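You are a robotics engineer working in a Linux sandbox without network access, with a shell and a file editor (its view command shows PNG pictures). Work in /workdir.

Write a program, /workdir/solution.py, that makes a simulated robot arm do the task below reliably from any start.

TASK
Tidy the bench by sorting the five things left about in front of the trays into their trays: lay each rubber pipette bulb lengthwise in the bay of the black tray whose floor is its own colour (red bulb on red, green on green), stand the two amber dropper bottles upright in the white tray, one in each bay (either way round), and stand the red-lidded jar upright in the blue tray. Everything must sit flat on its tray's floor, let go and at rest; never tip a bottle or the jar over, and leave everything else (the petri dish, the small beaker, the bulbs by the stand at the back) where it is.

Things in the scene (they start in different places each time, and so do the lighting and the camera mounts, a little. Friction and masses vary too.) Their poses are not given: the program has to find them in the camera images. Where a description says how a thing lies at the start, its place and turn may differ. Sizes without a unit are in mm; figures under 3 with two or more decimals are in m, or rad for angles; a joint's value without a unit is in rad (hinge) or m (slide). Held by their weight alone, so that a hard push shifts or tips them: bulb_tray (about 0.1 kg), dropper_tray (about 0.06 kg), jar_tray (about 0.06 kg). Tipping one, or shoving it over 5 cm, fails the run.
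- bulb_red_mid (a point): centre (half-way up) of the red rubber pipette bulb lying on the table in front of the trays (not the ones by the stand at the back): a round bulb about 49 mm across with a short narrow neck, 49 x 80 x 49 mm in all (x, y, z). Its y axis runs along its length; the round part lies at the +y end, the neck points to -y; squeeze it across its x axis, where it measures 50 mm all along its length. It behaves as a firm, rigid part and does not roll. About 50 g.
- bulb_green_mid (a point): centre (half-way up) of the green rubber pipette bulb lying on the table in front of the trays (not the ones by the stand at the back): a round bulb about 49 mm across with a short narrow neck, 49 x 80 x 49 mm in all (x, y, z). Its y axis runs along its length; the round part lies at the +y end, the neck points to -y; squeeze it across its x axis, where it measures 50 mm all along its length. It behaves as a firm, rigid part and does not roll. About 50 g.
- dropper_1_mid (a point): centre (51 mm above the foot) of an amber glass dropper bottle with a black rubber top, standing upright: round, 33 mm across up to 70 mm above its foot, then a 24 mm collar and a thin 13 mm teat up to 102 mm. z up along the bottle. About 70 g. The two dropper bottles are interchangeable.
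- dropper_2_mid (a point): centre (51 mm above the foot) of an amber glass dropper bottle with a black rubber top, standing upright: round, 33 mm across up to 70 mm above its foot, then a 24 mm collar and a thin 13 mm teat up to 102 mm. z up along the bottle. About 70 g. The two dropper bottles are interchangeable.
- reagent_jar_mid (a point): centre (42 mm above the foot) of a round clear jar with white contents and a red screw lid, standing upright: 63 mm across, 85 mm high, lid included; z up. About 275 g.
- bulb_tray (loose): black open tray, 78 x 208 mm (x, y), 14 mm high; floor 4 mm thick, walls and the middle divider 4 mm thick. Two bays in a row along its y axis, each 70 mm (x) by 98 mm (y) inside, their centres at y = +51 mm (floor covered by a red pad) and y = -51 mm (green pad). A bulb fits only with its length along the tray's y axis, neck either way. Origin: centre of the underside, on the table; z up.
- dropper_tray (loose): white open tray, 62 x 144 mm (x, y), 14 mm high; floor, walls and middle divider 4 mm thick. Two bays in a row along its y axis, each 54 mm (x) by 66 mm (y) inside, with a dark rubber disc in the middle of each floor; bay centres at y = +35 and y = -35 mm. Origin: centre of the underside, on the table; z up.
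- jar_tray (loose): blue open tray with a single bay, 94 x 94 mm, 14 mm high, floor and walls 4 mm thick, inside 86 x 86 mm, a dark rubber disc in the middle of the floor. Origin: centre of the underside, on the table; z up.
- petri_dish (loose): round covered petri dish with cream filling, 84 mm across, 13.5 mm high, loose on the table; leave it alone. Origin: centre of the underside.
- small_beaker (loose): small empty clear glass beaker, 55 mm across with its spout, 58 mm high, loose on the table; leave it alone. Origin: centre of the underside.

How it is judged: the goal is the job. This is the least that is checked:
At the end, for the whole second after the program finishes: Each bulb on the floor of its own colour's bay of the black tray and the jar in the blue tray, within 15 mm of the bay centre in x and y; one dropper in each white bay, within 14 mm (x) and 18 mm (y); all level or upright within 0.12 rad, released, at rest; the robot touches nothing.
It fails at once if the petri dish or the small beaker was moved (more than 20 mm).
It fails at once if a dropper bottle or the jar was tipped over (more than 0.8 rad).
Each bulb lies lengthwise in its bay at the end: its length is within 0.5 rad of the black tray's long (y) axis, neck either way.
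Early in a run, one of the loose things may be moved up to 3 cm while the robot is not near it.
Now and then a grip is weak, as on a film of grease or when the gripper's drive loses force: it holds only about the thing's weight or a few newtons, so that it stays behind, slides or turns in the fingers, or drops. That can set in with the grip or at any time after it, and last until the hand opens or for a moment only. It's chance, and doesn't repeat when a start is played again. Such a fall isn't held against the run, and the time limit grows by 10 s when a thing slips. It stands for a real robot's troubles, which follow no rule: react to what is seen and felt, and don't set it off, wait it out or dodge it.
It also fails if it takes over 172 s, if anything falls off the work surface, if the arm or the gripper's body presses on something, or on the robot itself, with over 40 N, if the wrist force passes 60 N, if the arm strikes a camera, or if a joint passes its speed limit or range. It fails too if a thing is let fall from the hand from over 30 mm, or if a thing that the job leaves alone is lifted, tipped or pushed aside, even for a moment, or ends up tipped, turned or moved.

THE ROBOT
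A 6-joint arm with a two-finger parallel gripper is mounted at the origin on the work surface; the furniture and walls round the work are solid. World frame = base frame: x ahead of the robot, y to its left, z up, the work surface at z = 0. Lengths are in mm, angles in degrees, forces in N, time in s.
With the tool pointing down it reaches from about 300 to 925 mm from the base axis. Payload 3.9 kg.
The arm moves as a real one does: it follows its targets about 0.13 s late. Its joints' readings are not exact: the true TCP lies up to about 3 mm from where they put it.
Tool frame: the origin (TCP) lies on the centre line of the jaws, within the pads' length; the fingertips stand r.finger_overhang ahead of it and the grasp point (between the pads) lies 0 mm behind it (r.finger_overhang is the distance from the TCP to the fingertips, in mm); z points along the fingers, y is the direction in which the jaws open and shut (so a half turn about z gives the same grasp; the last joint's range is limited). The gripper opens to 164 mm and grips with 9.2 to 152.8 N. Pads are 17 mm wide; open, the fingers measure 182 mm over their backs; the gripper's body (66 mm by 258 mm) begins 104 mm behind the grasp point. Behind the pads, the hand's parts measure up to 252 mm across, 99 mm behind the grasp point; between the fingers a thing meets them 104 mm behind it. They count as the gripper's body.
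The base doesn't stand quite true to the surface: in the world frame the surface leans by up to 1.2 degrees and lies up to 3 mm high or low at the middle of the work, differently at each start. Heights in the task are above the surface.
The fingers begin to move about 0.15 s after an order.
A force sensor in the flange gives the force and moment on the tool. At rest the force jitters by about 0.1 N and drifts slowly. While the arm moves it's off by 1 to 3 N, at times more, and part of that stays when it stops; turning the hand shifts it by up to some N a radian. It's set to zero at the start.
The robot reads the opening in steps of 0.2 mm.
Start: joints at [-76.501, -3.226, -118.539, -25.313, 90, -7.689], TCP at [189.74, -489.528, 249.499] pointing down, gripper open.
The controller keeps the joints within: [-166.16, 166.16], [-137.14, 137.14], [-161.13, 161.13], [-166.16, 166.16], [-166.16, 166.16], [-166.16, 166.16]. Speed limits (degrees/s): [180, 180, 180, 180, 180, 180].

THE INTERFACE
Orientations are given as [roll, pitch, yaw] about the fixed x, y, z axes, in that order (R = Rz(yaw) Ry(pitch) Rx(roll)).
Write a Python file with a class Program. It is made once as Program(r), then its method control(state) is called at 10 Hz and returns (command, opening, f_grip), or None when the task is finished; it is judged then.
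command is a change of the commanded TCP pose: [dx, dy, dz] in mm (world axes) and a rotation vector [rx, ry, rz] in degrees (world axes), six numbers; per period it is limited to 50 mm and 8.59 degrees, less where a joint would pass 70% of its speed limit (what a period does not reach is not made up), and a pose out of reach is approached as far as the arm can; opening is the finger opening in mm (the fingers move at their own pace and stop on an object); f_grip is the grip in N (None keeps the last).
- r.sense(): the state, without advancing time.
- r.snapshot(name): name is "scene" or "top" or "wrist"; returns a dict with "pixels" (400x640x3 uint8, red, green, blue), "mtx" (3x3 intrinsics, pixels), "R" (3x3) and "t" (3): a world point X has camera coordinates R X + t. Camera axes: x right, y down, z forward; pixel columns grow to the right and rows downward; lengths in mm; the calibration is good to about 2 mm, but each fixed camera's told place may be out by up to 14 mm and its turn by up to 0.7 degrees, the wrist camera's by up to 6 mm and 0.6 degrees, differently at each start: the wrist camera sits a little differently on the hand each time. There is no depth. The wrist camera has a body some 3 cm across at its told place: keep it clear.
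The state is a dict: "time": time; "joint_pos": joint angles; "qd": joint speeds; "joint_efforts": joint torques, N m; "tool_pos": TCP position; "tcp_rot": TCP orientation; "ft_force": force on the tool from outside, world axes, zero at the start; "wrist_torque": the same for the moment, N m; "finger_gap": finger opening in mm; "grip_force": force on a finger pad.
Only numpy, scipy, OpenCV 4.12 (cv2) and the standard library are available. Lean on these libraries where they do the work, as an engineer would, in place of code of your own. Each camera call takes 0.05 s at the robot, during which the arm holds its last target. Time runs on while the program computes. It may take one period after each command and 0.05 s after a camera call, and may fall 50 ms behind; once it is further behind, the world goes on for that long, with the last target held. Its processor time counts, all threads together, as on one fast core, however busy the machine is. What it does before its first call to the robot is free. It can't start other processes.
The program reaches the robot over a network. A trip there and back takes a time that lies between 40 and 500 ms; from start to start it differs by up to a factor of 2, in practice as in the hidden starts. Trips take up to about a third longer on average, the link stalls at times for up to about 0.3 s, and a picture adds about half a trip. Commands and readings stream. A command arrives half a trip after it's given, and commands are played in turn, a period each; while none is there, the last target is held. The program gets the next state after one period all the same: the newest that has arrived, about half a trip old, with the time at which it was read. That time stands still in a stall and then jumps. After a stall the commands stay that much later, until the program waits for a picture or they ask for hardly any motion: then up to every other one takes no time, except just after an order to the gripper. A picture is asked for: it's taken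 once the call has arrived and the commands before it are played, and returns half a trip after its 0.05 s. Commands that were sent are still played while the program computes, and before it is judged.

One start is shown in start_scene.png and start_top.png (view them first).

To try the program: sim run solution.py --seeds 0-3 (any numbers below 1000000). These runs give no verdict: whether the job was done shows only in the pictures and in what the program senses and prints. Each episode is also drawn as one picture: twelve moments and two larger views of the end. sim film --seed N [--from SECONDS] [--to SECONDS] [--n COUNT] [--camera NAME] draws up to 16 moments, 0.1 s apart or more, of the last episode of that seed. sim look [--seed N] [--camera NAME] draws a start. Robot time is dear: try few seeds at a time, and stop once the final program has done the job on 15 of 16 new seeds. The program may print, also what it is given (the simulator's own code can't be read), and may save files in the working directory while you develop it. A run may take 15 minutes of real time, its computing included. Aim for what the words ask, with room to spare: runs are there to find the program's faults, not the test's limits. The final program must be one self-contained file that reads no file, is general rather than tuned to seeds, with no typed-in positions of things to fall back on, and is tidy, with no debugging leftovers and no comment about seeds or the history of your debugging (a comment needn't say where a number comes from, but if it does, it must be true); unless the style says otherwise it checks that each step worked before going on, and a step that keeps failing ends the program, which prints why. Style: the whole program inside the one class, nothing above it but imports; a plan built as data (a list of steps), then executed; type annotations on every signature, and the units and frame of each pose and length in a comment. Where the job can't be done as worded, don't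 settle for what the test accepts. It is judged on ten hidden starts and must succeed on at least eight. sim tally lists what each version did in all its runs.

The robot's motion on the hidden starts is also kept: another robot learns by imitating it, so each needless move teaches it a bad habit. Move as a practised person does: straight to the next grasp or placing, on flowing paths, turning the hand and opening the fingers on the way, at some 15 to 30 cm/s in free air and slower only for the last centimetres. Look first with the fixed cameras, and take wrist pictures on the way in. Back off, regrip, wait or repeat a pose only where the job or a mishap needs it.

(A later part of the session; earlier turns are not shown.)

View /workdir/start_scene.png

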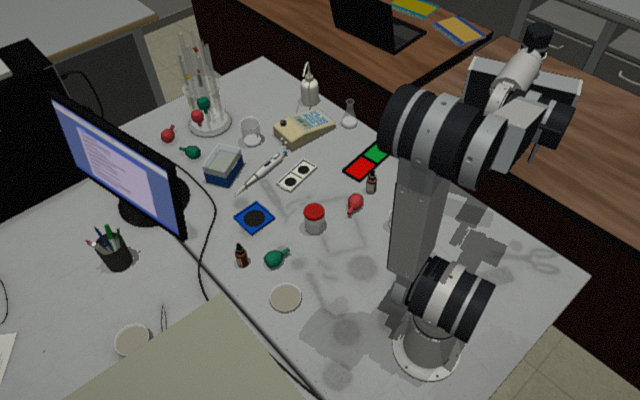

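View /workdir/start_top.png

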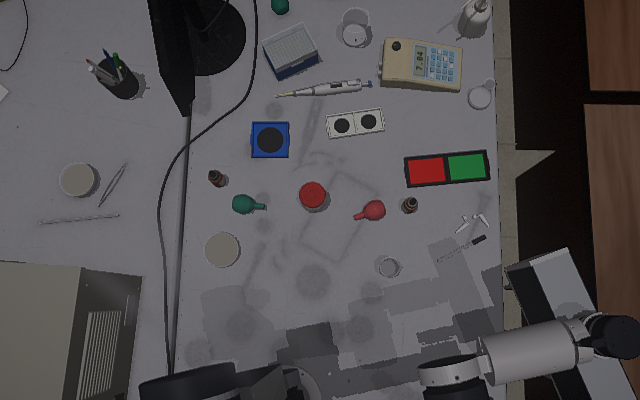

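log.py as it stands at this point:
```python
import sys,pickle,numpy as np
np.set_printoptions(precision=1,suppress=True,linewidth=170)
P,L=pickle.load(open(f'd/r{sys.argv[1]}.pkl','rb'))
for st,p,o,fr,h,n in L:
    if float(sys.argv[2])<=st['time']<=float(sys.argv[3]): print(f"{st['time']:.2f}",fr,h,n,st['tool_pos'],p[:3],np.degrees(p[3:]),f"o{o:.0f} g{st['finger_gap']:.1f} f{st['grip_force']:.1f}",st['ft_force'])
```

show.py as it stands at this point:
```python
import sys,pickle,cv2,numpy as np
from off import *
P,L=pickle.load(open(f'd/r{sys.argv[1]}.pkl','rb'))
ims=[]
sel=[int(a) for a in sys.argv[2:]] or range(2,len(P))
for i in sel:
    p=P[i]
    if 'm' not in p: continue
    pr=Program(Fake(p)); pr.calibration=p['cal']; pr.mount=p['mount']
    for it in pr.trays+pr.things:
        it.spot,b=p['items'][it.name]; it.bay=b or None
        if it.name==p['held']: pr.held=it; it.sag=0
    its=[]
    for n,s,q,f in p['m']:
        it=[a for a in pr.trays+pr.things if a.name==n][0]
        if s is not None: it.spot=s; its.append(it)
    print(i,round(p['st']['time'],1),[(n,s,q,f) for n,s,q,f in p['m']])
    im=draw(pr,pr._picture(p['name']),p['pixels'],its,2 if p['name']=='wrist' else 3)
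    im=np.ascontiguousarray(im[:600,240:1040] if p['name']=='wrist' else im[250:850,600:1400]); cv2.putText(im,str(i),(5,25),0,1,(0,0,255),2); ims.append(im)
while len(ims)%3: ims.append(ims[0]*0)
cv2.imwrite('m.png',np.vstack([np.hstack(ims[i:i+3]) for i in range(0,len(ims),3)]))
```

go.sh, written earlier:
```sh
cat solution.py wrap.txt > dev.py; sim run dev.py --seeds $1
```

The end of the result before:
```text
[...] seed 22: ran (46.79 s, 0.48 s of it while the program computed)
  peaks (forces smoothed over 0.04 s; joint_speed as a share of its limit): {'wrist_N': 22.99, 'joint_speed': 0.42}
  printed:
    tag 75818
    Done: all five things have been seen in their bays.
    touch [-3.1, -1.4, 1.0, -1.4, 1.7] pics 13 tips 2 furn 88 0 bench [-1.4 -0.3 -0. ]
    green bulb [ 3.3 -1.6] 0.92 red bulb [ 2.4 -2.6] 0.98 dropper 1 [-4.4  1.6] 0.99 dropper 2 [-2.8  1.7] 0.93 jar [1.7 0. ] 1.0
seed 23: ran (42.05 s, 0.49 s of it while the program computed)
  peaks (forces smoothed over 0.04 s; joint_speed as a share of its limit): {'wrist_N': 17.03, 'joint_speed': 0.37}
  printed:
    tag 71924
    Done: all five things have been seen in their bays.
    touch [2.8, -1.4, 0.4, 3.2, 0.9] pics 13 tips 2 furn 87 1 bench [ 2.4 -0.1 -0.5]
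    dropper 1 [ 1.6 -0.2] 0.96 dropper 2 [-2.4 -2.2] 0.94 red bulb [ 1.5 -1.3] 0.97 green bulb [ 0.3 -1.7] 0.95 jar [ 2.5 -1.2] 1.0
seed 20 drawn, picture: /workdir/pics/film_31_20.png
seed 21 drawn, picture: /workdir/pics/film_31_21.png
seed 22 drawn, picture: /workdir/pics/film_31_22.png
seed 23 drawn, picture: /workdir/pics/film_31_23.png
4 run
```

```bash
cd /workdir; python3 log.py 45020 33.8 39.3; python3 show.py 45020 10 11 12 13 14; sim film --seed 20 --from 37.3 --to 40 --n 8 --camera wrist
```

View /workdir/m.png

```text
33.88 _carry green bulb 11 [502.1  21.5 101.7] [527.3 -74.4 101.8] [97.9] o0 g49.3 f12.0 [  1.1 -11.2   0.5]
33.98 _carry green bulb 11 [509.6  -6.9 101.8] [ 534.4 -101.4  101.8] [97.7] o0 g49.3 f12.0 [  1.  -11.7  -0.7]
34.08 _carry green bulb 11 [516.1 -31.6 101.9] [ 541.5 -128.5  101.8] [97.5] o0 g49.3 f12.0 [  1.3 -12.2  -0.4]
34.11 _carry green bulb 11 [518.4 -40.5 101.9] [ 548.6 -155.5  101.8] [97.3] o0 g49.3 f12.0 [  2.1 -12.   -0.9]
34.11 _carry green bulb 11 [518.4 -40.5 101.9] [ 555.7 -182.6  101.8] [97.1] o0 g49.3 f12.0 [  2.1 -12.   -0.9]
34.37 _carry green bulb 11 [532.9 -97.1 101.9] [ 562.8 -209.7  101.8] [96.8] o0 g49.3 f12.0 [  1.6 -14.1  -0.4]
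34.48 _carry green bulb 11 [ 534.5 -103.3  101.7] [ 569.9 -236.7  101.8] [96.6] o0 g49.3 f12.0 [ 0.3 -7.4 -1.1]
34.58 _carry green bulb 11 [ 540.1 -121.7  101.9] [ 577.  -263.8  101.8] [96.4] o0 g49.3 f12.0 [  0.5 -10.4   0.5]
34.67 _carry green bulb 11 [ 546.4 -144.7  102. ] [ 584.1 -290.8  101.8] [96.2] o0 g49.3 f12.0 [  1.6 -11.6  -0.2]
34.78 _carry green bulb 11 [ 554.  -173.5  102. ] [ 591.2 -317.9  101.8] [96.] o0 g49.3 f12.0 [  1.9 -12.   -0.8]
34.88 _carry green bulb 11 [ 561.1 -200.6  102. ] [ 598.3 -344.9  101.8] [95.8] o0 g49.3 f12.0 [  1.  -12.1  -0. ]
34.98 _carry green bulb 11 [ 568.2 -227.6  101.9] [ 604.2 -367.5  101.8] [95.6] o0 g49.3 f12.0 [  0.8 -12.4  -0.7]
35.08 _carry green bulb 11 [ 575.3 -254.7  102. ] [ 607.7 -381.   101.8] [95.5] o0 g49.3 f12.0 [  0.5 -12.1   0.7]
35.17 _carry green bulb 11 [ 581.8 -279.5  101.9] [ 608.9 -385.5  101.8] [95.5] o0 g49.3 f12.0 [  1.  -12.9  -0.5]
35.28 _set_down green bulb 12 [ 589.5 -308.8  101.9] [ 608.4 -385.7   98.7] [95.3] o0 g49.3 f12.0 [  1.1 -12.1  -0.3]
35.79 _set_down green bulb 12 [ 608.7 -384.8  101.8] [ 607.4 -385.9   89.4] [94.9] o0 g49.3 f12.0 [  1.1 -12.2  -0.8]
35.89 _set_down green bulb 12 [ 608.9 -385.   101.6] [ 606.4 -386.2   73.9] [94.5] o0 g49.3 f12.0 [  1.2 -11.9   0.6]
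35.99 _set_down green bulb 12 [ 609.3 -385.8  100. ] [ 605.9 -386.3   58.4] [94.3] o0 g49.3 f12.0 [  1.4 -11.3   1.4]
36.08 _set_down green bulb 12 [ 608.8 -386.3   93.9] [ 605.9 -386.3   47.8] [94.3] o0 g49.3 f12.0 [  0.6 -12.7   1.3]
36.18 _set_down green bulb 12 [ 607.5 -386.5   81. ] [ 605.9 -386.3   42. ] [94.3] o0 g49.3 f12.0 [  1.1 -11.9   0.6]
36.29 _set_down green bulb 12 [ 606.4 -386.4   64.7] [ 605.9 -386.3   39.3] [94.3] o0 g49.3 f12.0 [  2.1 -11.7  -0.6]
36.39 _set_down green bulb 12 [ 605.9 -386.3   52.5] [ 605.9 -386.3   38. ] [94.3] o0 g49.3 f12.0 [  0.2 -12.2  -0.8]
36.49 _set_down green bulb 12 [ 605.8 -386.3   44.9] [ 605.9 -386.3   37.2] [94.3] o0 g49.3 f12.0 [  0.7 -12.   -1.2]
36.59 _set_down None 12 [ 606.6 -387.    42.2] [ 605.9 -386.3   41.7] [94.3] o64 g49.3 f11.9 [-4.3 -6.3 19. ]
36.69 _set_down None 12 [ 607.7 -387.9   42. ] [ 605.9 -386.3   41.7] [94.3] o64 g49.0 f12.0 [-6.1 -5.4 24.8]
36.78 _set_down None 12 [ 607.9 -388.2   41.8] [ 605.9 -386.3   41.7] [94.3] o64 g49.0 f12.0 [-6.8 -6.2 23.2]
36.89 _set_down None 12 [ 607.1 -387.5   41.5] [ 605.9 -386.3   41.7] [94.3] o64 g50.8 f0.0 [  1.1 -11.4  -0. ]
36.99 _inspect None 12 [ 606.1 -386.7   41. ] [ 605.9 -386.3   45.8] [94.3] o64 g61.2 f0.0 [  1.1 -11.5   0.1]
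37.08 _inspect None 12 [ 605.9 -386.6   41.2] [ 605.9 -386.3   58. ] [94.3] o64 g63.6 f0.0 [  1.  -11.6   0.4]
37.19 _inspect None 12 [ 605.8 -386.5   41.6] [ 602.  -383.9   78.4] [93.6] o64 g64.0 f0.0 [  1.1 -12.2  -1.1]
37.29 _inspect None 12 [ 605.  -385.9   44.2] [ 590.5 -376.5  102.9] [91.5] o64 g64.0 f0.0 [  1.1 -11.7  -1.9]
37.39 _inspect None 12 [ 604.4 -385.4   53.5] [ 571.2 -364.3  127.4] [87.9] o64 g64.0 f0.0 [  1.6 -13.   -2.2]
37.48 _inspect None 12 [ 602.6 -384.4   69.7] [ 548.1 -349.5  151.9] [83.7] o64 g64.0 f0.0 [  3.3 -13.3  -2.6]
37.59 _inspect None 12 [ 594.2 -379.3   95. ] [ 525.1 -334.8  172.3] [79.5] o64 g64.0 f0.0 [  3.6 -14.6  -1.4]
37.69 _inspect None 12 [ 578.5 -369.3  119.5] [ 502.  -320.1  184.5] [75.3] o64 g64.0 f0.0 [  3.  -12.1  -0.4]
37.79 _inspect None 12 [ 557.8 -356.2  144.1] [ 478.9 -305.4  188.6] [71.1] o64 g64.0 f0.0 [  0.6 -12.    0.8]
37.88 _inspect None 12 [ 537.3 -343.1  164.2] [ 455.8 -290.7  188.6] [66.9] o64 g64.0 f0.0 [  0.4 -10.7   1.5]
37.99 _inspect None 12 [ 512.4 -327.2  180.9] [ 432.7 -275.9  188.6] [62.7] o64 g64.0 f0.0 [ -0.3 -11.8   2.8]
38.08 _inspect None 12 [ 491.1 -313.7  187.9] [ 409.6 -261.2  188.6] [58.4] o64 g64.0 f0.0 [ -2.  -10.9   1.3]
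38.19 _inspect None 12 [ 465.5 -297.2  190. ] [ 386.5 -246.5  188.6] [54.2] o64 g64.0 f0.0 [ -1.1 -10.1   0.9]
38.29 _inspect None 12 [ 442.2 -282.4  190.3] [ 363.5 -231.8  188.6] [50.] o64 g64.0 f0.0 [ -1.  -11.    0.4]
38.38 _inspect None 12 [ 421.1 -269.   190.5] [ 344.2 -219.5  188.6] [46.5] o64 g64.0 f0.0 [ -1.4 -11.2   0.2]
38.49 _inspect None 12 [ 396.2 -253.1  190.7] [ 332.7 -212.1  188.6] [44.4] o64 g64.0 f0.0 [ -2.7 -11.1   0. ]
38.58 _inspect None 12 [ 377.1 -241.   190.8] [ 328.8 -209.7  188.6] [43.7] o64 g64.0 f0.0 [-2.4 -9.9 -0. ]
38.68 _confirm None 14 [ 354.9 -226.7  190.6] [ 332.7 -212.1  187.9] [44.4] o64 g64.0 f0.0 [-4.1 -9.5 -0.3]
39.23 _confirm None 14 [ 329.  -210.   188.9] [ 344.2 -219.5  185.9] [46.5] o72 g64.0 f0.0 [ -3.6 -10.2   0. ]
10 31.4 [('white tray', array([671.62, 106.02,   2.88]), 0.27, 0.6), ('green bulb', array([488.29,  74.54,   3.3 ]), 0.99, 1.0), ('dropper 1', array([660.72, 102.49,  -0.85]), 0.86, 1.0)]
11 35.7 [('black tray', array([ 602.15, -335.36,    0.07]), 0.99, 0.23), ('red bulb', array([ 600.08, -282.72,    0.09]), 0.91, 1.0)]
12 38.9 [('black tray', array([ 605.38, -335.62,    0.11]), 0.96, 0.35), ('white tray', array([672.56, 107.83,   2.86]), 0.35, 0.44), ('blue tray', array([692.64, -91.  ,   0.1 ]), 1.0, 0.36), ('red bulb', array([ 603.71, -283.69,    0.1 ]), 0.97, 1.0), ('green bulb', array([ 613.44, -390.75,    3.29]), 0.69, 1.0), ('dropper 1', array([662.54, 100.47,  -0.85]), 0.91, 1.0), ('dropper 2', array([643.01,  34.38,  -0.95]), 0.88, 1.0), ('jar', array([694.47, -90.37,   0.87]), 1.0, 1.0)]
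14 40.9 [('black tray', array([ 602.25, -335.06,    0.07]), 0.91, 0.36), ('red bulb', array([ 600.23, -282.92,    0.09]), 0.89, 1.0), ('green bulb', array([ 607.64, -391.84,    3.22]), 0.74, 1.0)]
picture: /workdir/pics/part_1_20.png
```

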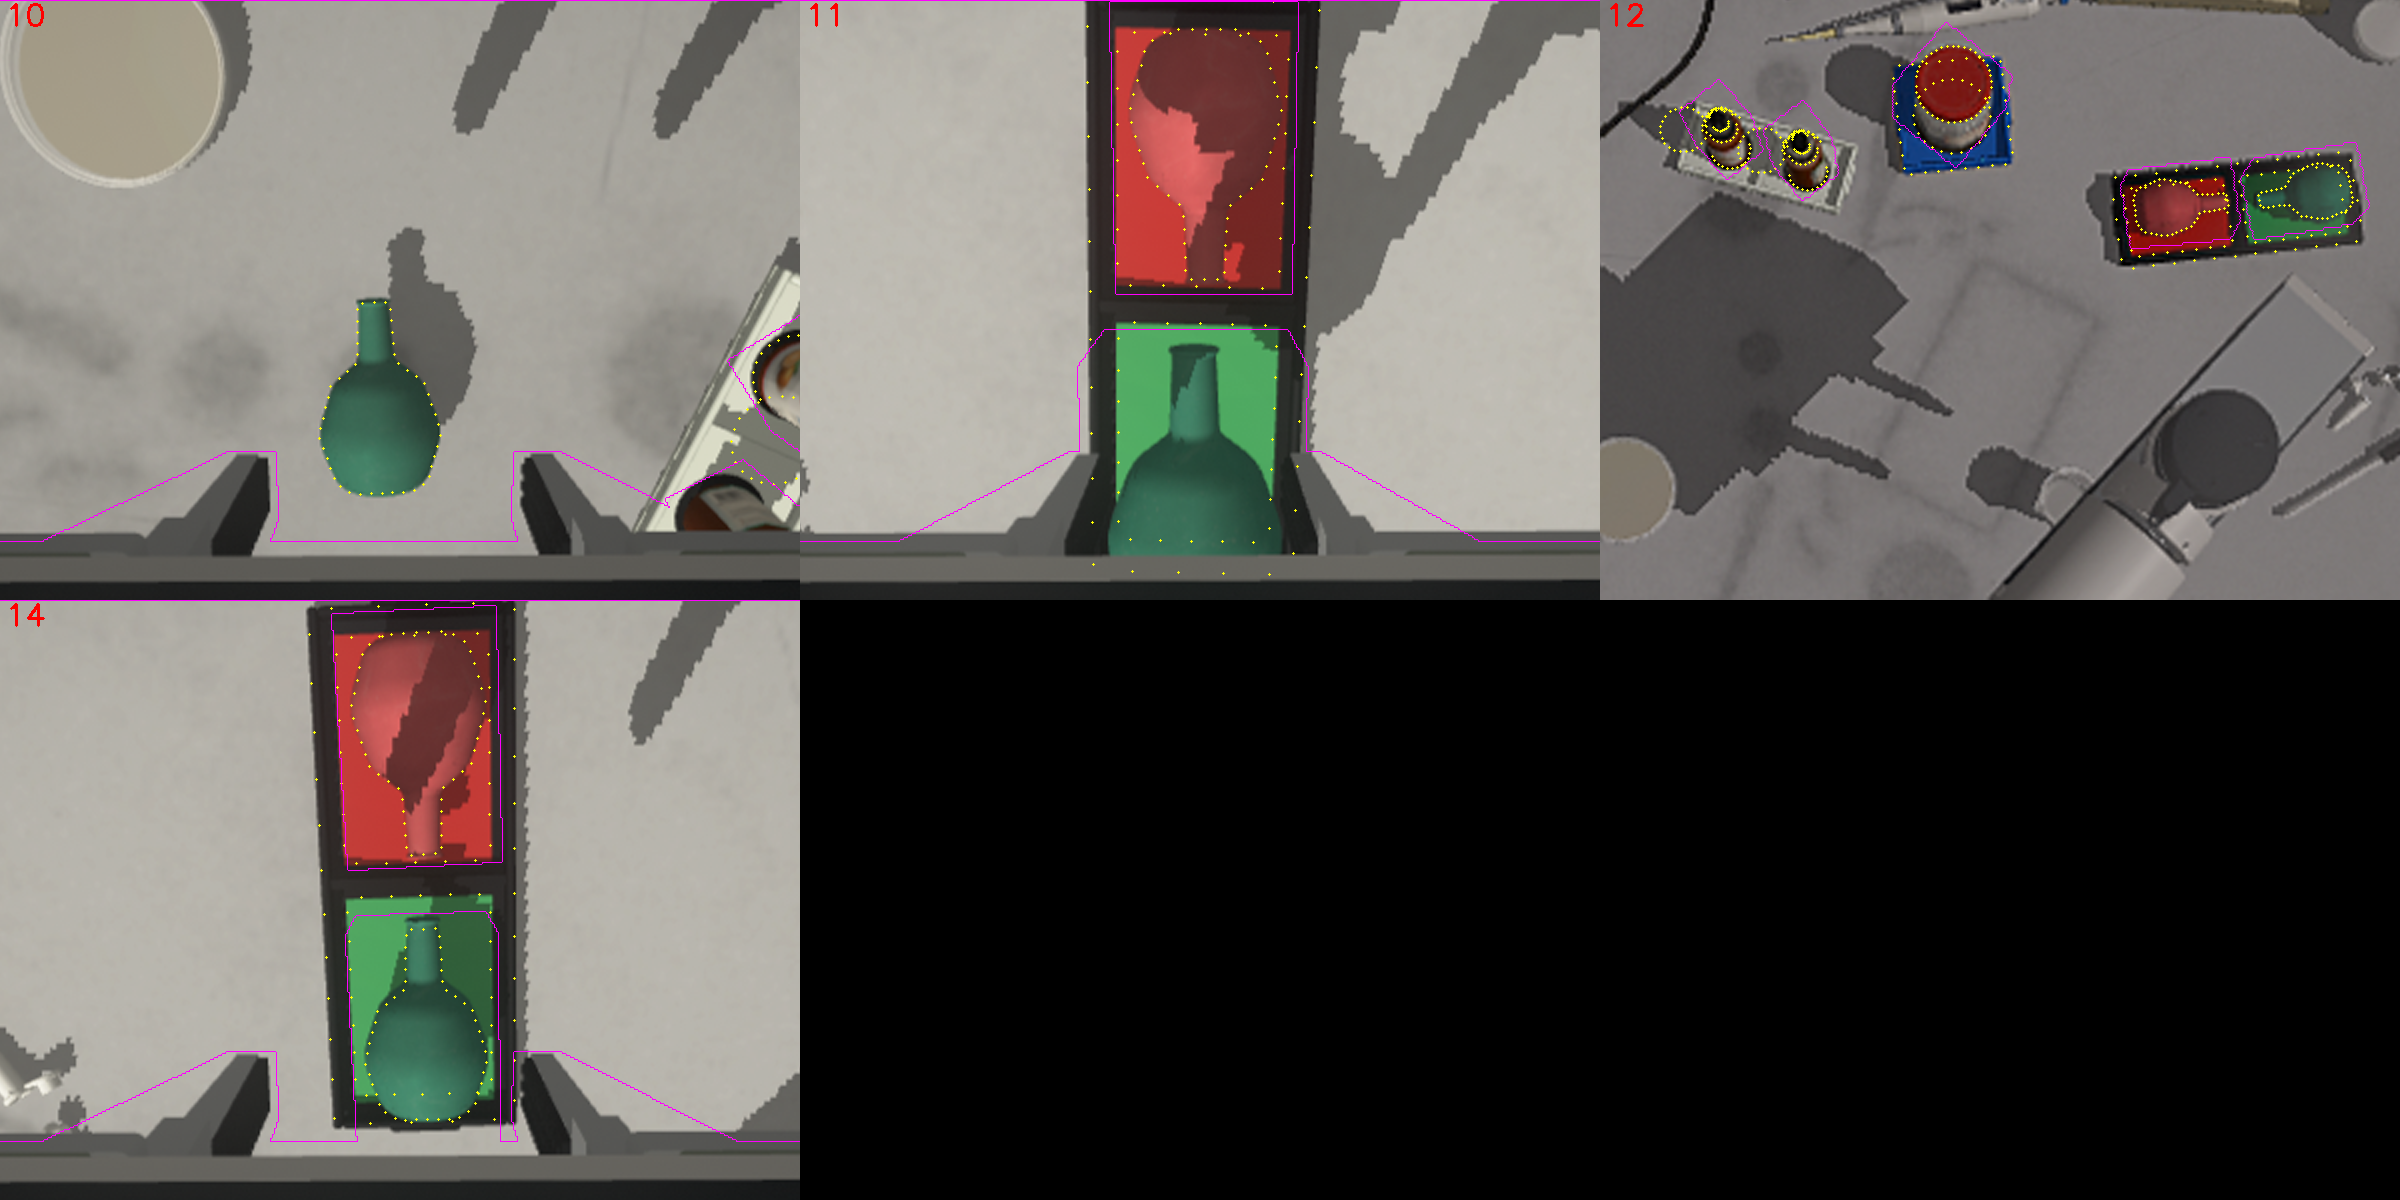

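```bash
cd /workdir && cat solution.py
```

```bash
cd /workdir && cat wrap.txt go.sh; sim tally; ls pics | tail -30
```

```text
import itertools
from collections import Counter
from types import SimpleNamespace as Record
from typing import Any, Callable, Generator, Optional

import cv2
import numpy as np
from scipy.optimize import least_squares
from scipy.spatial.transform import Rotation


class Program:
    """Sorts two pipette bulbs, two dropper bottles and a jar into their trays.

    The top camera finds everything, the plan is built as a list of steps, and a wrist picture
    on the way in corrects each grasp and placing. Every picture also refines the calibration.

    Lengths are in mm, angles in rad, forces in N and times in s, unless noted.
    A "spot" is [x, y, yaw] of something resting on the bench, world frame.
    A "pose" is [x, y, z, yaw] of the TCP, world frame, with the fingers pointing down.
    A "frame" is a 4x4 matrix from something's own coordinates to the world's.
    A "height" is measured from the bench surface.
    """

    Command = tuple[list[float], float, float]    # TCP change (mm, degrees, world), opening, grip
    Motion = Generator[Command, None, Any]

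    class Mishap(Exception):
        """A step did not have the result it should; `lost` is an item that must be sought anew."""

        def __init__(self, why: str, lost: Optional[Record] = None) -> None:
            super().__init__(why)
            self.lost = lost

    PERIOD = 0.1             # s between commands
    SPEED = 280.0            # mm/s in free air
    TURN_SPEED = 1.2         # rad/s
    WRIST_RANGE = 2.4        # rad the hand may turn either side of the arm's bearing
    LOOK_HEIGHT = 140.0      # mm, height of the TCP for the picture before a grasp
    CLEARANCE = 15.0         # mm kept free when passing over something
    FURNITURE_LEAN = 28.0    # mm that its top may lean sideways over the work, beyond its outline
    FURNITURE_MARGIN = 38.0  # mm kept from that where there is a choice
    FLOOR = 5.0              # mm, height of a tray's floor with its pad
    JAW_MARGIN = 22.0        # mm of opening beyond a thing's width on the way in
    RELEASE_MARGIN = 14.0    # mm, the same when letting go
    GRIP = 12.0              # N, light enough that a thing slides before the wrist is overloaded
    TOUCH, BUMP = 1.8, 5.0   # N of upward force that mean contact when creeping, and at speed
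    MAX_FAILURES = 4         # per thing

    # Colours: weights on log(red, green, blue) whose sum is higher inside an outline than outside;
    # a floor under that sum, so that grey is not red just for lying next to blue; and 1 if a lower
    # sum counts as well, as for the red bulb, which is redder than the bench but less than its pad.
    RED, GREEN, BLUE = (3, -3, 0, 0, 0), (-4, 4, 0, 0, 0), (-2.5, 0, 2.5, 0, 0)
    RED_RUBBER, GREEN_RUBBER = (5, -2.5, -2.5, 0.8, 1), (-9, 2, 7, -0.5, 0)
    DARK, BLACK, BRIGHT = (-0.8, -0.8, -0.8, -np.inf, 0), (-1.5, -1.5, -1.5, -np.inf, 0), (3, 3, 3, -np.inf, 0)
    NOT_RED, NOT_BLUE, AMBER = (-3, 0, 0, -np.inf, 0), (0, 0, -2.5, -np.inf, 0), (2, 0, -4, -np.inf, 0)

    # Expected size of the calibration's terms: top camera, wrist camera (each a rotation vector
    # in rad and a shift in mm, camera frame), bench (world z at BENCH_MIDDLE, slopes along x, y).
    SPREAD = np.array([0.006] * 3 + [7.0] * 3 + [0.005] * 3 + [3.0] * 3 + [2.0, 0.01, 0.01])
    WORK_X, WORK_Y = np.arange(240, 800, 4.0), np.arange(-540, 400, 4.0)   # mm, world: searched
    BENCH_MIDDLE = np.array([WORK_X.mean(), WORK_Y.mean()])                # mm, world frame

    def __init__(self, r: Any) -> None:
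        self.r = r
        self.trays, self.things, self.bays, self.beaker = self._catalogue()
        self.calibration = np.zeros(len(self.SPREAD))
        self.sightings: list[Record] = []
        self.fingertips: list[tuple[np.ndarray, np.ndarray]] = []   # told, seen: mm, camera frame
        self.furniture, self.glass = (Record(sightings=[], places=np.zeros((0, 2))) for _ in range(2))
        self.mount = np.eye(4)                    # tool frame to told wrist camera frame
        self.held: Optional[Record] = None
        self.state = r.sense()
        self.pose = np.append(self.state["tool_pos"], np.radians(self.state["tcp_rot"][2]))
        self.change = np.zeros(4)                 # of the commanded pose in the last period
        self.opening = self.state["finger_gap"]
        self.script = self._run()

    def control(self, state: dict) -> Optional[Command]:
        self.state = state
        return next(self.script, None)

    # ------------------------------------------------------------------ what is on the bench

    @staticmethod
    def _rim(corners: np.ndarray, low: float, high: float, colour: tuple, count: int) -> np.ndarray:
        """Outline of an upright prism on an anticlockwise polygon; mm, in its owner's frame.

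        One row per point: x, y, outward normal (2), low z, high z, colour (5).
        """
        loop = np.vstack([corners, corners[:1]])
        sides = np.diff(loop, axis=0)
        lengths = np.linalg.norm(sides, axis=1)
        run = np.append(0, np.cumsum(lengths))
        at = (np.arange(count) + 0.5) * run[-1] / count
        along = (sides / lengths[:, None])[np.searchsorted(run, at) - 1]
        return np.column_stack([np.interp(at, run, loop[:, 0]), np.interp(at, run, loop[:, 1]),
                                along[:, 1], -along[:, 0], np.tile([low, high, *colour], (count, 1))])

    def _catalogue(self) -> tuple[list[Record], list[Record], list[Record], Record]:
        """Trays, things, bays, beaker; mm, each in its own frame: origin mid-underside, z up."""
        rim = self._rim

        def disc(radius: float, y: float = 0.0) -> np.ndarray:
            angle = np.linspace(0, 2 * np.pi, 48, endpoint=False)
            return radius * np.column_stack([np.cos(angle), np.sin(angle)]) + [0, y]

        def box(width: float, length: float, y: float = 0.0) -> np.ndarray:
            return np.array([[1, -1], [1, 1], [-1, 1], [-1, -1]]) * [width / 2, length / 2] + [0, y]

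        def look(rims: list, radius: float, y: float = 0.0, reach: float = 5.0) -> Record:
            """An outline, and a ring round its first part that can be sought without a yaw."""
            z, colour = rims[0][0, 5], rims[0][0, 6:]
            return Record(outline=np.vstack(rims), ring=rim(disc(radius), z, z, colour, 10),
                          ring_y=y, ring_reach=reach)

        def item(name: str, size: tuple, turn: float, look: Record, least: float = 0.6, **more: Any) -> Record:
            """`turn` is the yaw after which it looks the same again, 0 if it is round; `least` is
            the poorest match believed; `track` counts the times it has been picked up or sought;
            `grasp` is the z at which the TCP holds it."""
            return Record(name=name, size=np.array(size, float), turn=turn, look=look, least=least,
                          spot=None, track=0, bay=None, confirmed=False, **more)

        black = item("black tray", (78, 208, 14), 2 * np.pi, look([
            rim(box(60, 88, -51), 4, 4, self.GREEN, 24), rim(box(60, 88, 51), 4, 4, self.RED, 24),
            rim(box(78, 208), 0, 14, self.DARK, 32)], radius=38, y=-51, reach=12))
        white = item("white tray", (62, 144, 14), np.pi, look([
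            rim(disc(20, y), 4, 4, self.DARK, 24) for y in (35, -35)], radius=20, y=35))
        blue = item("blue tray", (94, 94, 14), np.pi / 2, look([
            rim(disc(33.5), 4, 4, self.NOT_BLUE, 24), rim(box(94, 94), 0, 14, self.BLUE, 32)], radius=33.5))

        side = np.array([[6.5, -40], [7.5, -16], [19, -7], [25, 14], [19, 35], [12, 39.5]])
        bulb = np.vstack([side, side[::-1] * [-1, 1]])
        things = [item(f"{kind} bulb", (50, 80, 49), 2 * np.pi, look([rim(bulb, 24, 25, colour, 48)], radius=25, y=12),
                       least=0.7, kind=kind, grasp=30.0)
                  for kind, colour in (("red", self.RED_RUBBER), ("green", self.GREEN_RUBBER))]
        dropper = look([rim(disc(16.5), 2, 64, self.AMBER, 24), rim(disc(12), 65, 82, self.NOT_RED, 20),
                        rim(disc(6.5), 78, 98, self.BLACK, 20)], radius=16)
        things += [item(f"dropper {n}", (33, 33, 102), 0, dropper, least=0.63, kind="dropper", grasp=46.0)
                   for n in (1, 2)]
        things.append(item("jar", (63, 63, 85), 0, look([rim(disc(31), 73, 84, self.RED, 40)], radius=31),
                           least=0.75, kind="jar", grasp=50.0))
        bays = [Record(tray=tray, y=y, kind=kind) for tray, y, kind in (
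            (black, 51, "red"), (black, -51, "green"), (white, 35, "dropper"),
            (white, -35, "dropper"), (blue, 0, "jar"))]
        beaker = item("beaker", (55, 55, 58), 0, look([
            rim(disc(26), 56, 56, self.BRIGHT, 24), rim(disc(21)[::-1], 56, 56, self.BRIGHT, 24)], radius=26))
        return [black, white, blue], things, bays, beaker

    def _bench(self, xy: np.ndarray, calibration: Optional[np.ndarray] = None) -> np.ndarray:
        """World z of the bench surface at world x, y."""
        plane = (self.calibration if calibration is None else calibration)[12:]
        return plane[0] + (xy[..., :2] - self.BENCH_MIDDLE) @ plane[1:]

    def _frames(self, spots: np.ndarray, height: float = 0.0) -> np.ndarray:
        """Frames of something resting at each of the spots, `height` above the bench."""
        spots = np.atleast_2d(spots)
        cos, sin = np.cos(spots[:, 2]), np.sin(spots[:, 2])
        frames = np.tile(np.eye(4), (len(spots), 1, 1))
        frames[:, 0, 0], frames[:, 0, 1], frames[:, 1, 0], frames[:, 1, 1] = cos, -sin, sin, cos
        frames[:, 2, :2] = self.calibration[13:] @ frames[:, :2, :2]
        frames[:, :2, 2] = -self.calibration[13:]
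        frames[:, :2, 3], frames[:, 2, 3] = spots[:, :2], self._bench(spots) + height
        return frames

    def _rest_height(self, item: Record) -> float:
        return self.FLOOR if item.bay else 0.0

    @staticmethod
    def _bay_spot(bay: Record) -> np.ndarray:
        x, y, yaw = bay.tray.spot
        return np.array([x - bay.y * np.sin(yaw), y + bay.y * np.cos(yaw), yaw])

    def _free_bays(self) -> list[Record]:
        return [bay for bay in self.bays if not any(thing.bay is bay for thing in self.things)]

    def _in_bay(self, thing: Record, bay: Record) -> bool:
        """Whether `thing` belongs in `bay` and is near enough its middle to be off the walls."""
        spot = self._bay_spot(bay)
        offset = complex(*(thing.spot - spot)[:2]) * np.exp(-1j * spot[2])      # mm, tray frame
        askew = abs(self._wrap(thing.spot[2] - spot[2], np.pi)) if thing.turn else 0.0
        return thing.kind == bay.kind and max(abs(offset.real), abs(offset.imag)) < 11 and askew < 0.3

    # ------------------------------------------------------------------ seeing

    @staticmethod
    def _rigid(rotation: np.ndarray, shift: np.ndarray) -> np.ndarray:
        matrix = np.eye(4)
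        matrix[:3, :3], matrix[:3, 3] = rotation, shift
        return matrix

    @staticmethod
    def _grid(*axes: Any) -> np.ndarray:
        return np.stack(np.meshgrid(*axes, indexing="ij"), -1).reshape(-1, len(axes))

    def _camera_error(self, wrist: bool, calibration: np.ndarray) -> np.ndarray:
        """Told camera frame to true camera frame."""
        error = calibration[6:12] if wrist else calibration[:6]
        return self._rigid(cv2.Rodrigues(error[:3])[0], error[3:])

    def _picture(self, name: str) -> Record:
        """A picture; `told` and `camera` take world to camera coordinates, as told and corrected."""
        shot = self.r.snapshot(name)
        self.state = self.r.sense()
        told, wrist = self._rigid(shot["R"], shot["t"]), name == "wrist"
        pixels = np.log(cv2.GaussianBlur(shot["pixels"].astype(np.float32), (0, 0), 0.6) + 12)
        return Record(pixels=pixels, lens=np.asarray(shot["mtx"]), told=told, wrist=wrist,
                      camera=self._camera_error(wrist, self.calibration) @ told)

    @staticmethod
    def _project(view: Record, frame: np.ndarray, points: np.ndarray) -> np.ndarray:
        """Pixels of points given in `frame`."""
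        matrix = view.lens @ (view.camera @ frame)[:3]
        image = points @ matrix[:, :3].T + matrix[:, 3]
        return image[..., :2] / image[..., 2:]

    def _visible(self, view: Record, target: Record) -> np.ndarray:
        """Mask of the pixels where neither the hand nor a sorted or held thing hides `target`."""
        solids = []                               # frame, corner points in it (mm)
        tool = np.linalg.inv(view.told) @ self.mount
        if view.wrist:
            jaw, tip = self.state["finger_gap"] / 2, self.r.finger_overhang
            finger = np.vstack([self._grid([-10, 10], [jaw - 2, jaw + 11], [tip + 1]),
                                self._grid([-14, 16], [jaw - 2, jaw + 46], [-99])])
            solids = [(tool, finger), (tool, finger * [1, -1, 1]), (tool, self._grid([-60, 31], [-129, 129], [-99]))]
        for thing in self.things:
            x, y, z = thing.size / [2, 2, 1] + 2
            if thing is self.held and view.wrist:
                solids.append((tool, self._grid([-y, y], [-x, x], [thing.grasp + thing.sag, thing.grasp - z])))
            elif thing.bay and thing is not target:
                solids.append((self._frames(thing.spot, self.FLOOR)[0], self._grid([-x, x], [-y, y], [0, z])))
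        mask = np.ones(view.pixels.shape[:2], np.uint8)
        for frame, points in solids:
            pixels = self._project(view, frame, points).clip(-1e4, 1e4)
            cv2.fillConvexPoly(mask, cv2.convexHull(pixels.astype(np.int32)), 0)
        return mask

    @staticmethod
    def _edges(view: Record, mask: np.ndarray, outline: np.ndarray, frames: np.ndarray,
               reach: float) -> tuple[np.ndarray, np.ndarray]:
        """For the outline put in each frame: the contrast (-1 to 1) from `reach` mm inside to
        `reach` mm outside each of its points, and whether that point can be seen."""
        point, normal, colour = outline[:, :2], outline[:, 2:4], outline[:, 6:].astype(np.float32)
        local = view.camera @ frames
        eye = -np.einsum("nij,ni->nj", local[:, :3, :2], local[:, :3, 3])
        facing = eye @ normal.T > (point * normal).sum(1)     # there the lower edge is the outline
        z = np.where(facing, outline[:, 4], outline[:, 5]).astype(np.float32)
        matrix = (view.lens @ local[:, :3]).astype(np.float32)
        origin = matrix[:, :, 2:3] * z[:, None] + matrix[:, :, 3:]
        contrast, seen = 0.0, True
        for sign in (1, -1):
            image = matrix[:, :, :2] @ (point - sign * reach * normal).T.astype(np.float32) + origin
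            u, v = image[:, 0] / image[:, 2], image[:, 1] / image[:, 2]
            shade = np.einsum("npc,pc->np", cv2.remap(view.pixels, u, v, cv2.INTER_LINEAR), colour[:, :3])
            contrast += sign * np.maximum(shade, colour[:, 3])
            seen &= cv2.remap(mask, u, v, cv2.INTER_NEAREST) > 0
        return np.tanh(np.where(colour[:, 4], abs(contrast), contrast)) * seen, seen
< truncated lines 258-494 >
...y - start[:2]), min(climb, 0), 0]), np.array([0, 0, 0, yaw - start[3]])
        distance = np.linalg.norm(shift) + 1
        speed = self.SPEED * distance / (distance + 2 * bow)
        if lead is None:
            across = [self._stroke(shift + turn, speed, delay)]
        else:
            across = [self._stroke(shift, speed, delay + max(lead, 0)),
                      self._stroke(turn, speed, delay + max(-lead, 0))]
        curve = np.pad(np.diff(np.hanning(len(across[0]) - delay + 1)), (delay, 0))
        return self._blend(rise, *across, np.outer(curve, [*inward, 0, 0])), delay

    def _route(self, spot: np.ndarray, height: float, thing: Optional[Record]) -> tuple[np.ndarray, int]:
        """The plainest sweep to above `spot` that suits `thing` there and spares the furniture."""
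        least, best = np.inf, None
        for cost, yaw in self._yaws(spot, thing):
            for extra, bow, lead in ((0, 0, None), (0.5, 0, 0), (1, 0, -4), (1, 0, 4), (1, 35, None),
                                     (2, 70, None), (2.5, 50, -4), (2.5, 50, 4)):
                if cost + extra < least:
                    sweep = self._sweep(spot[:2], yaw, height, bow, lead)
                    total = cost + extra + self._grazing(sweep[0])
                    if total < least:
                        least, best = total, sweep
        return best

    def _travel(self, spot: np.ndarray, height: float, opening: float, thing: Optional[Record] = None) -> Motion:
        """Follows the route to above `spot`, setting the opening once the fingers are in free air."""
        route, delay = self._route(spot, height, thing)
        for count, pose in enumerate(route):
            self._check_hold()
            if count > delay:
                self.opening = opening
            yield self._command(pose)

    def _descent(self, goal: np.ndarray, lined_up: float) -> np.ndarray:
        """Poses down to pose `goal`: slow at the end, and over it from world z `lined_up` down."""
        change = goal - self.pose
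        across = self._stroke(change * [1, 1, 0, 1], self.SPEED / 2)
        down = self._stroke([0, 0, change[2] + 8, 0], self.SPEED * 0.8)
        above = np.sum(self.pose[2] + np.cumsum(down[:, 2]) > lined_up)
        aside = np.sum(np.linalg.norm(change[:2] - np.cumsum(across[:, :2], axis=0), axis=1) > 4)
        down = np.pad(down, ((max(0, aside - above), 0), (0, 0)))
        return self._blend(across, down, self._stroke([0, 0, -8, 0], 80, len(down) - 2))

    def _hold(self, seconds: float, until: Callable[[], bool] = lambda: False) -> Motion:
        """Keeps still for `seconds` or `until` a condition comes true; returns whether it did."""
        for _ in range(round(seconds / self.PERIOD)):
            if until():
                break
            yield self._command(self.pose)
        return until()

    # ------------------------------------------------------------------ planning

    def _crowding(self, thing: Record, xy: np.ndarray, yaws: np.ndarray, circles: list) -> np.ndarray:
        """For each yaw, how far (mm) the circles (world x, y, radius) reach into the room that the
        fingers need when open round `thing` at `xy`."""
        circles, reach = np.reshape(circles, (-1, 3)), (thing.size[0] + self.JAW_MARGIN) / 2 + 15
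        backs = xy @ [1, 1j] + np.outer(np.exp(1j * yaws), [1j * reach, -1j * reach])
        room = abs(backs[..., None] - circles @ [1, 1j, 0]) - circles[:, 2]
        return 25 - room.min((1, 2), initial=25)

    def _askew(self, thing: Record) -> list[tuple[float, float]]:
        """(cost, rad) of holding the jaws off a bulb's axis, to spare the furniture. Closing jaws
        turn a loose bulb square to them; a held one has only the play of its bay."""
        limit = 0.12 if thing is self.held else 0.3
        return [(4 * share ** 2, share * limit) for share in (0, -0.5, 0.5, -1, 1)]

    def _yaws(self, spot: np.ndarray, thing: Optional[Record]) -> list[tuple[float, float]]:
        """(cost, yaw) of the ways to arrive over `spot`, best first: little turning, finger room."""
        bearing = np.arctan2(spot[1], spot[0])
        if thing and thing.turn:
            cost, turns = np.array([(cost, self._wrap(spot[2] + side + angle - bearing))
                                    for cost, angle in self._askew(thing) for side in (np.pi / 2, -np.pi / 2)]).T
        else:
            turns = np.linspace(-1.9, 1.9, 21)
            cost = 0.3 * turns ** 2
        yaws = bearing + turns
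        cost += (yaws - self.pose[3]) ** 2 + 0.3 * turns ** 2
        if thing:
            circles = ([(*t.spot[:2], t.size[1] / 2) for t in self.things if t is not thing]
                       + [(*xy, self.beaker.size[0] / 2) for xy in self.glass.places])
            cost += 0.3 * self._crowding(thing, spot[:2], yaws, circles)
        return sorted(zip(cost[abs(turns) < self.WRIST_RANGE], yaws[abs(turns) < self.WRIST_RANGE]))

    def _plan(self, first: Optional[Record] = None) -> list[Record]:
        """The steps that are left, from the thing `first` on if one is given, in the order with
        the least travel and the most finger room."""
        loose = [thing for thing in self.things if not thing.bay]
        blocks = {(a.name, b.name): self._crowding(
            a, a.spot[:2], np.array([a.spot[2] + np.pi / 2]) if a.turn else np.linspace(0, np.pi, 12),
            [(*b.spot[:2], b.size[1] / 2)]).min() for a in loose for b in loose}
        pairings = [list(zip(loose, bays)) for bays in itertools.permutations(self._free_bays())
                    if all(thing.kind == bay.kind for thing, bay in zip(loose, bays))]

        def effort(jobs: tuple) -> float:
            route = [self.pose[:2]] + [s[:2] for thing, bay in jobs for s in (thing.spot, self._bay_spot(bay))]
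            return (np.linalg.norm(np.diff(route, axis=0), axis=1).sum() - 1000 * any(t is first for t, _ in jobs[:1])
                    + 30 * sum(blocks[a.name, b.name] for (a, _), (b, _) in itertools.combinations(jobs, 2)))

        jobs = min((order for pairs in pairings for order in itertools.permutations(pairs)), key=effort)
        steps = [Record(action=action, thing=thing, bay=bay) for thing, bay in jobs
                 for action in (self._reach, self._grasp, self._carry, self._set_down)]
        return (steps + [Record(action=self._inspect, thing=None, bay=None)]
                + [Record(action=self._confirm, thing=thing, bay=None) for thing in self.things])

    # ------------------------------------------------------------------ the steps

    def _reach(self, step: Record) -> Motion:
        """Moves over a thing, opening on the way, and looks at it."""
        thing = step.thing
        yield from self._travel(thing.spot, self.LOOK_HEIGHT, thing.size[0] + self.JAW_MARGIN, thing)
        if not self._look("wrist", thing):
            raise self.Mishap(f"the {thing.name} is not where it was", thing)

    def _grip_pose(self, thing: Record, spot: np.ndarray, height: float) -> np.ndarray:
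        """The pose, nearest in yaw, that holds `thing` when it rests at `spot` and `height`."""
        pose = np.append(self._frames(spot, height)[0, :3] @ [0, 0, thing.grasp, 1], self.pose[3])
        if thing.turn:
            pose[3] += self._wrap(spot[2] + np.pi / 2 - pose[3], np.pi)
            pose[3] += min((cost + self._grazing(pose + [[0, 0, 0, angle]]), angle)
                           for cost, angle in self._askew(thing))[1]
        return pose

    def _grasp(self, step: Record) -> Motion:
        """Goes down round a thing and closes on it."""
        thing = step.thing
        goal = self._grip_pose(thing, thing.spot, 0.0)
        resting = self.state["ft_force"][2]
        for pose in self._descent(goal, goal[2] - thing.grasp + thing.size[2] + self.r.finger_overhang + 5):
            if self.state["ft_force"][2] - resting > 2 * self.BUMP:
                raise self.Mishap(f"the fingers met something on the way down to the {thing.name}")
            yield self._command(pose)
        self.opening = 0.0
        firm = yield from self._hold(1.6, lambda: self.state["grip_force"] > 0.7 * self.GRIP)
        if not firm or not -6 < self.state["finger_gap"] - thing.size[0] < 18:    # wide if it leans
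            raise self.Mishap(f"the fingers have no firm hold of the {thing.name}")
        self.held, thing.track = thing, thing.track + 1
        thing.gap, thing.sag = thing.size[0], 0.0                 # mm; sag: how far it may have slid
        thing.twist = np.copysign(np.pi / 2, self._wrap(thing.spot[2] - goal[3]))       # from the hand's yaw

    def _carry(self, step: Record) -> Motion:
        """Takes the held thing over its bay and looks at the tray."""
        yield from self._travel(self._bay_spot(step.bay), 0.0, 0.0, step.thing)
        if not self._look("wrist", step.bay.tray):
            raise self.Mishap(f"the {step.bay.tray.name} is not where it was", step.bay.tray)

    def _set_down(self, step: Record) -> Motion:
        """Lowers the held thing until the floor bears it, and lets go. A weak grip gives way
        before the floor is felt, so the creep also ends a little below the expected height."""
        thing, spot = step.thing, self._bay_spot(step.bay)
        goal = self._grip_pose(thing, spot, self.FLOOR)
        slow = goal + [0, 0, thing.sag + 4, 0]
        creep = np.arange(0, thing.sag + 11, 1.5 if thing.sag else 0.8)[1:]     # mm below `slow`
        forces = []
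        for pose in np.vstack([self._descent(slow, slow[2] + 30), slow - np.outer(creep, [0, 0, 1, 0])]):
            self._check_hold()
            forces.append(self.state["ft_force"][2])
            early = self.state["tool_pos"][2] - slow[2]
            if forces[-1] - np.median(forces) > (self.TOUCH if early < 1.5 else self.BUMP):
                break
            yield self._command(pose)
        if early > 5:                             # it has slid down, or something is in the way
            yield from self._hold(0.5)
            if early > 35 or self.state["ft_force"][2] - np.median(forces) < self.TOUCH:
                raise self.Mishap(f"the {thing.name} met something on the way down")
        self.held, self.opening = None, thing.size[0] + self.RELEASE_MARGIN
        thing.bay, thing.spot, thing.confirmed = step.bay, np.append(spot[:2], goal[3] + thing.twist), False
        yield self._command(np.array([*self.pose[:2], self.state["tool_pos"][2] - 0.5, self.pose[3]]))
        if not (yield from self._hold(2.0, lambda: self.state["finger_gap"] > thing.size[0] + 6)):
            raise self.Mishap(f"the fingers did not let go of the {thing.name}")

    def _withdraw(self) -> Motion:
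        """Draws the hand back towards the base, out of the top camera's view of the trays."""
        spot = np.append(390 * self.pose[:2] / np.linalg.norm(self.pose[:2]), 0)
        yield from self._travel(spot, 190, self.opening)

    def _inspect(self, step: Record) -> Motion:
        """Leaves the trays and looks at those things that have not been seen in their bays yet."""
        yield from self._withdraw()
        for camera in ("top", "wrist"):
            if not all(thing.confirmed for thing in self.things):
                self._look(camera)

    def _confirm(self, step: Record) -> Motion:
        """Takes a closer look at a thing if no picture has shown it in its bay."""
        if not step.thing.confirmed:
            yield from self._reach(step)
        if not step.thing.confirmed:
            raise self.Mishap(f"the {step.thing.name} is not in its bay")

    def _find_again(self, item: Record) -> Motion:
        """Searches for a lost item from where the hand is, and failing that from further back."""
        for withdrawn in (False, True):
            if withdrawn:
                yield from self._withdraw()
            if any(not self._survey(self._picture(camera), [item]) for camera in ("wrist", "top")):
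                return
        raise self.Mishap(f"the {item.name} cannot be found, or has fallen over")

    def _recover(self, step: Record, lost: Optional[Record], rest: list[Record]) -> Motion:
        """Sizes up the situation after a step has failed; returns the steps to go on with."""
        thing, braking = step.thing, self.change * [1, 1, self.change[2] > 0, 1]
        for share in (0.6, 0.25):
            yield self._command(self.pose + share * braking)
        yield from self._hold(0.6, lambda: not self.held or self.state["finger_gap"] < 8)
        gap = self.state["finger_gap"]
        if self.held and thing.kind == "dropper" and 8 < gap < thing.gap - 5:   # caught by its top
            thing.gap, thing.sag = gap, thing.size[2] + self.r.finger_overhang - thing.grasp
        if self.held and gap > thing.gap - 5:
            if lost is step.bay.tray:
                yield from self._find_again(lost)
            return [Record(action=action, thing=thing, bay=step.bay)
                    for action in (self._carry, self._set_down)] + rest[step.action == self._carry:]
        self.held, thing.bay, self.opening = None, None, thing.size[0] + self.JAW_MARGIN
        if gap > 8:                               # the fingers may still be round it
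            yield from self._hold(1.5, lambda: self.state["finger_gap"] > thing.size[0] + 6)
        if lost:
            climb = self._bench(self.pose) + self.LOOK_HEIGHT - self.pose[2]
            for pose in self._blend(self._stroke([0, 0, max(climb, 0), 0], self.SPEED)):
                yield self._command(pose)
            yield from self._find_again(thing)
            thing.bay = next((bay for bay in self._free_bays() if self._in_bay(thing, bay)), None)
        return self._plan(first=thing)

    def _run(self) -> Motion:
        """Surveys the bench, builds the plan and works through it."""
        view = self._picture("top")
        missing = self._survey(view, self.trays + self.things)
        if missing:
            print("Stopped: cannot find the", ", ".join(item.name for item in missing))
            return
        self._sight_furniture(view)
        self._sight_beaker(view)
        self._sight_fingertips()
        self._calibrate()
        steps, failures = self._plan(), Counter()
        while steps:
            step = steps.pop(0)
            try:
                yield from step.action(step)
            except self.Mishap as mishap:
                print(f"At {self.state['time']:.1f} s {mishap}.")
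                failures[step.thing.name] += 1
                try:
                    if failures[step.thing.name] >= self.MAX_FAILURES:
                        raise self.Mishap(f"the {step.thing.name} has failed {self.MAX_FAILURES} times")
                    steps = yield from self._recover(step, mishap.lost, steps)
                except self.Mishap as reason:
                    print(f"Stopped: {reason}.")
                    return
        print("Done: all five things have been seen in their bays.")
```

```text


import pickle, time, os
np.set_printoptions(precision=1, suppress=True, linewidth=170)
_Base = Program; DEEP = False
class _R:
    def __init__(s, r): s.r = r; s.finger_overhang = r.finger_overhang; s.pics = []
    def sense(s): return s.r.sense()
    def snapshot(s, n):
        d = s.r.snapshot(n); s.pics.append(dict(d, name=n, st=s.r.sense())); return d
class Program(_Base):
    def __init__(s, r):
        s.log = []; s.ev = []; s.fin = {}; super().__init__(_R(r))
    def _search(s, v, it, g): return s.rec(it, super()._search(v, it, g))
    def _follow(s, v, it, g): return s.rec(it, super()._follow(v, it, g))
    def _note(s, v, it, m):
        super()._note(v, it, m)
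        if it.bay: s.fin[it.name] = (it.spot - s._bay_spot(it.bay))[:2], round(float(m.quality), 2)
    def _set_down(s, step):
        yield from super()._set_down(step); s.ev.append(round(float(s.pose[2] - s._grip_pose(step.thing, s._bay_spot(step.bay), s.FLOOR)[2]), 1))
    def rec(s, it, x):
        s.r.pics[-1].setdefault('m', []).append((it.name, x and x.spot.copy(), x and round(float(x.quality), 2), x and round(float(x.seen), 2)))
        s.r.pics[-1].update(cal=s.calibration.copy(), held=s.held and s.held.name, mount=s.mount, items={i.name: (None if i.spot is None else i.spot.copy(), bool(i.bay)) for i in s.trays + s.things})
        return x
    def control(s, st):
        c = super().control(st)
        fr = s.script.gi_yieldfrom.gi_code.co_name if s.script.gi_yieldfrom is not None and hasattr(s.script.gi_yieldfrom, 'gi_code') else ''
        s.log.append((st, s.pose.copy(), s.opening, fr, s.held and s.held.name, len(s.r.pics)))
        if len(s.log) == 1: s.tag = int(s.r.pics[0]['pixels'].sum()) % 100000; print('tag', s.tag)
        if abs(st['ft_force'][:2]).max() > 14: print('force', round(st['time'], 2), st['ft_force'], st['tool_pos'], st['tcp_rot'][2], st['wrist_torque'].round(2).tolist())
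        if len(s.log) % 5 == 0: pickle.dump((s.log[-60:], s.calibration, s.furniture.places) , open(f'd/l{s.tag}.pkl', 'wb')) if os.environ.get('X', '1') and DEEP else 0
        if s.held and st['grip_force'] < 8 and s.log[-2][0]['grip_force'] >= 8: print('sag', s.held.name, round(st['time'], 1), fr, st['grip_force'])
        if c is None:
            tag = s.tag
            print('touch', s.ev, 'pics', len(s.r.pics), 'tips', len(s.fingertips), 'furn', len(s.furniture.places), len(s.glass.places), 'bench', s.calibration[12:] * [1, 57, 57]); print(*[f'{k} {v[0]} {v[1]}' for k, v in s.fin.items()])
            pickle.dump((s.r.pics, s.log), open(f'd/r{tag}.pkl', 'wb'))
        return c
cat solution.py wrap.txt > dev.py; sim run dev.py --seeds $1
versions 1-4: 11 runs
version 5, dev.py: 6 runs, on seeds 6-11; peak wrist force 44 N, highest fall 5 mm, largest shift of a thing to be left alone 0 mm
version 6, dev.py: 1 runs, on seeds 7; peak wrist force 45 N, highest fall 0 mm, largest shift of a thing to be left alone 0 mm
version 7, dev.py: 1 runs, on seeds 7; peak wrist force 45 N, highest fall 0 mm, largest shift of a thing to be left alone 0 mm
version 8, dev.py: 1 runs, on seeds 7; peak wrist force 23 N, highest fall 0 mm, largest shift of a thing to be left alone 0 mm
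version 9, inj.py: 1 runs, on seeds 12; peak wrist force 5 N, highest fall 54 mm, largest shift of a thing to be left alone 0 mm
version 10, inj.py: 1 runs, on seeds 13; peak wrist force 25 N, highest fall 56 mm, largest shift of a thing to be left alone 0 mm
version 11, inj.py: 1 runs, on seeds 12; peak wrist force 60 N, highest fall 42 mm, largest shift of a thing to be left alone 0 mm
version 12, inj.py: 1 runs, on seeds 13; peak wrist force 26 N, highest fall 53 mm, largest shift of a thing to be left alone 0 mm
version 13, inj.py: 1 runs, on seeds 12; peak wrist force 34 N, highest fall 39 mm, largest shift of a thing to be left alone 0 mm
version 14, inj.py: 1 runs, on seeds 13; peak wrist force 4 N, highest fall 76 mm, largest shift of a thing to be left alone 0 mm
version 15, inj.py: 1 runs, on seeds 13; peak wrist force 28 N, highest fall 66 mm, largest shift of a thing to be left alone 0 mm
version 16, dev.py: 4 runs, on seeds 20-23; peak wrist force 26 N, highest fall 0 mm, largest shift of a thing to be left alone 0 mm
The program as it stands hasn't run.
film_18_7.png
film_19_7.png
film_20_7.png
film_21_12.png
film_22_13.png
film_23_12.png
film_24_13.png
film_25_12.png
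film_26_13.png
film_27_13.png
film_31_20.png
film_31_21.png
film_31_22.png
film_31_23.png
film_3_1.png
film_5_1.png
film_5_2.png
look_1.png
look_10.png
look_11.png
look_2.png
look_3.png
look_4.png
look_5.png
look_6.png
look_7.png
look_8.png
look_9.png
part_0_12.png
part_1_20.png
```

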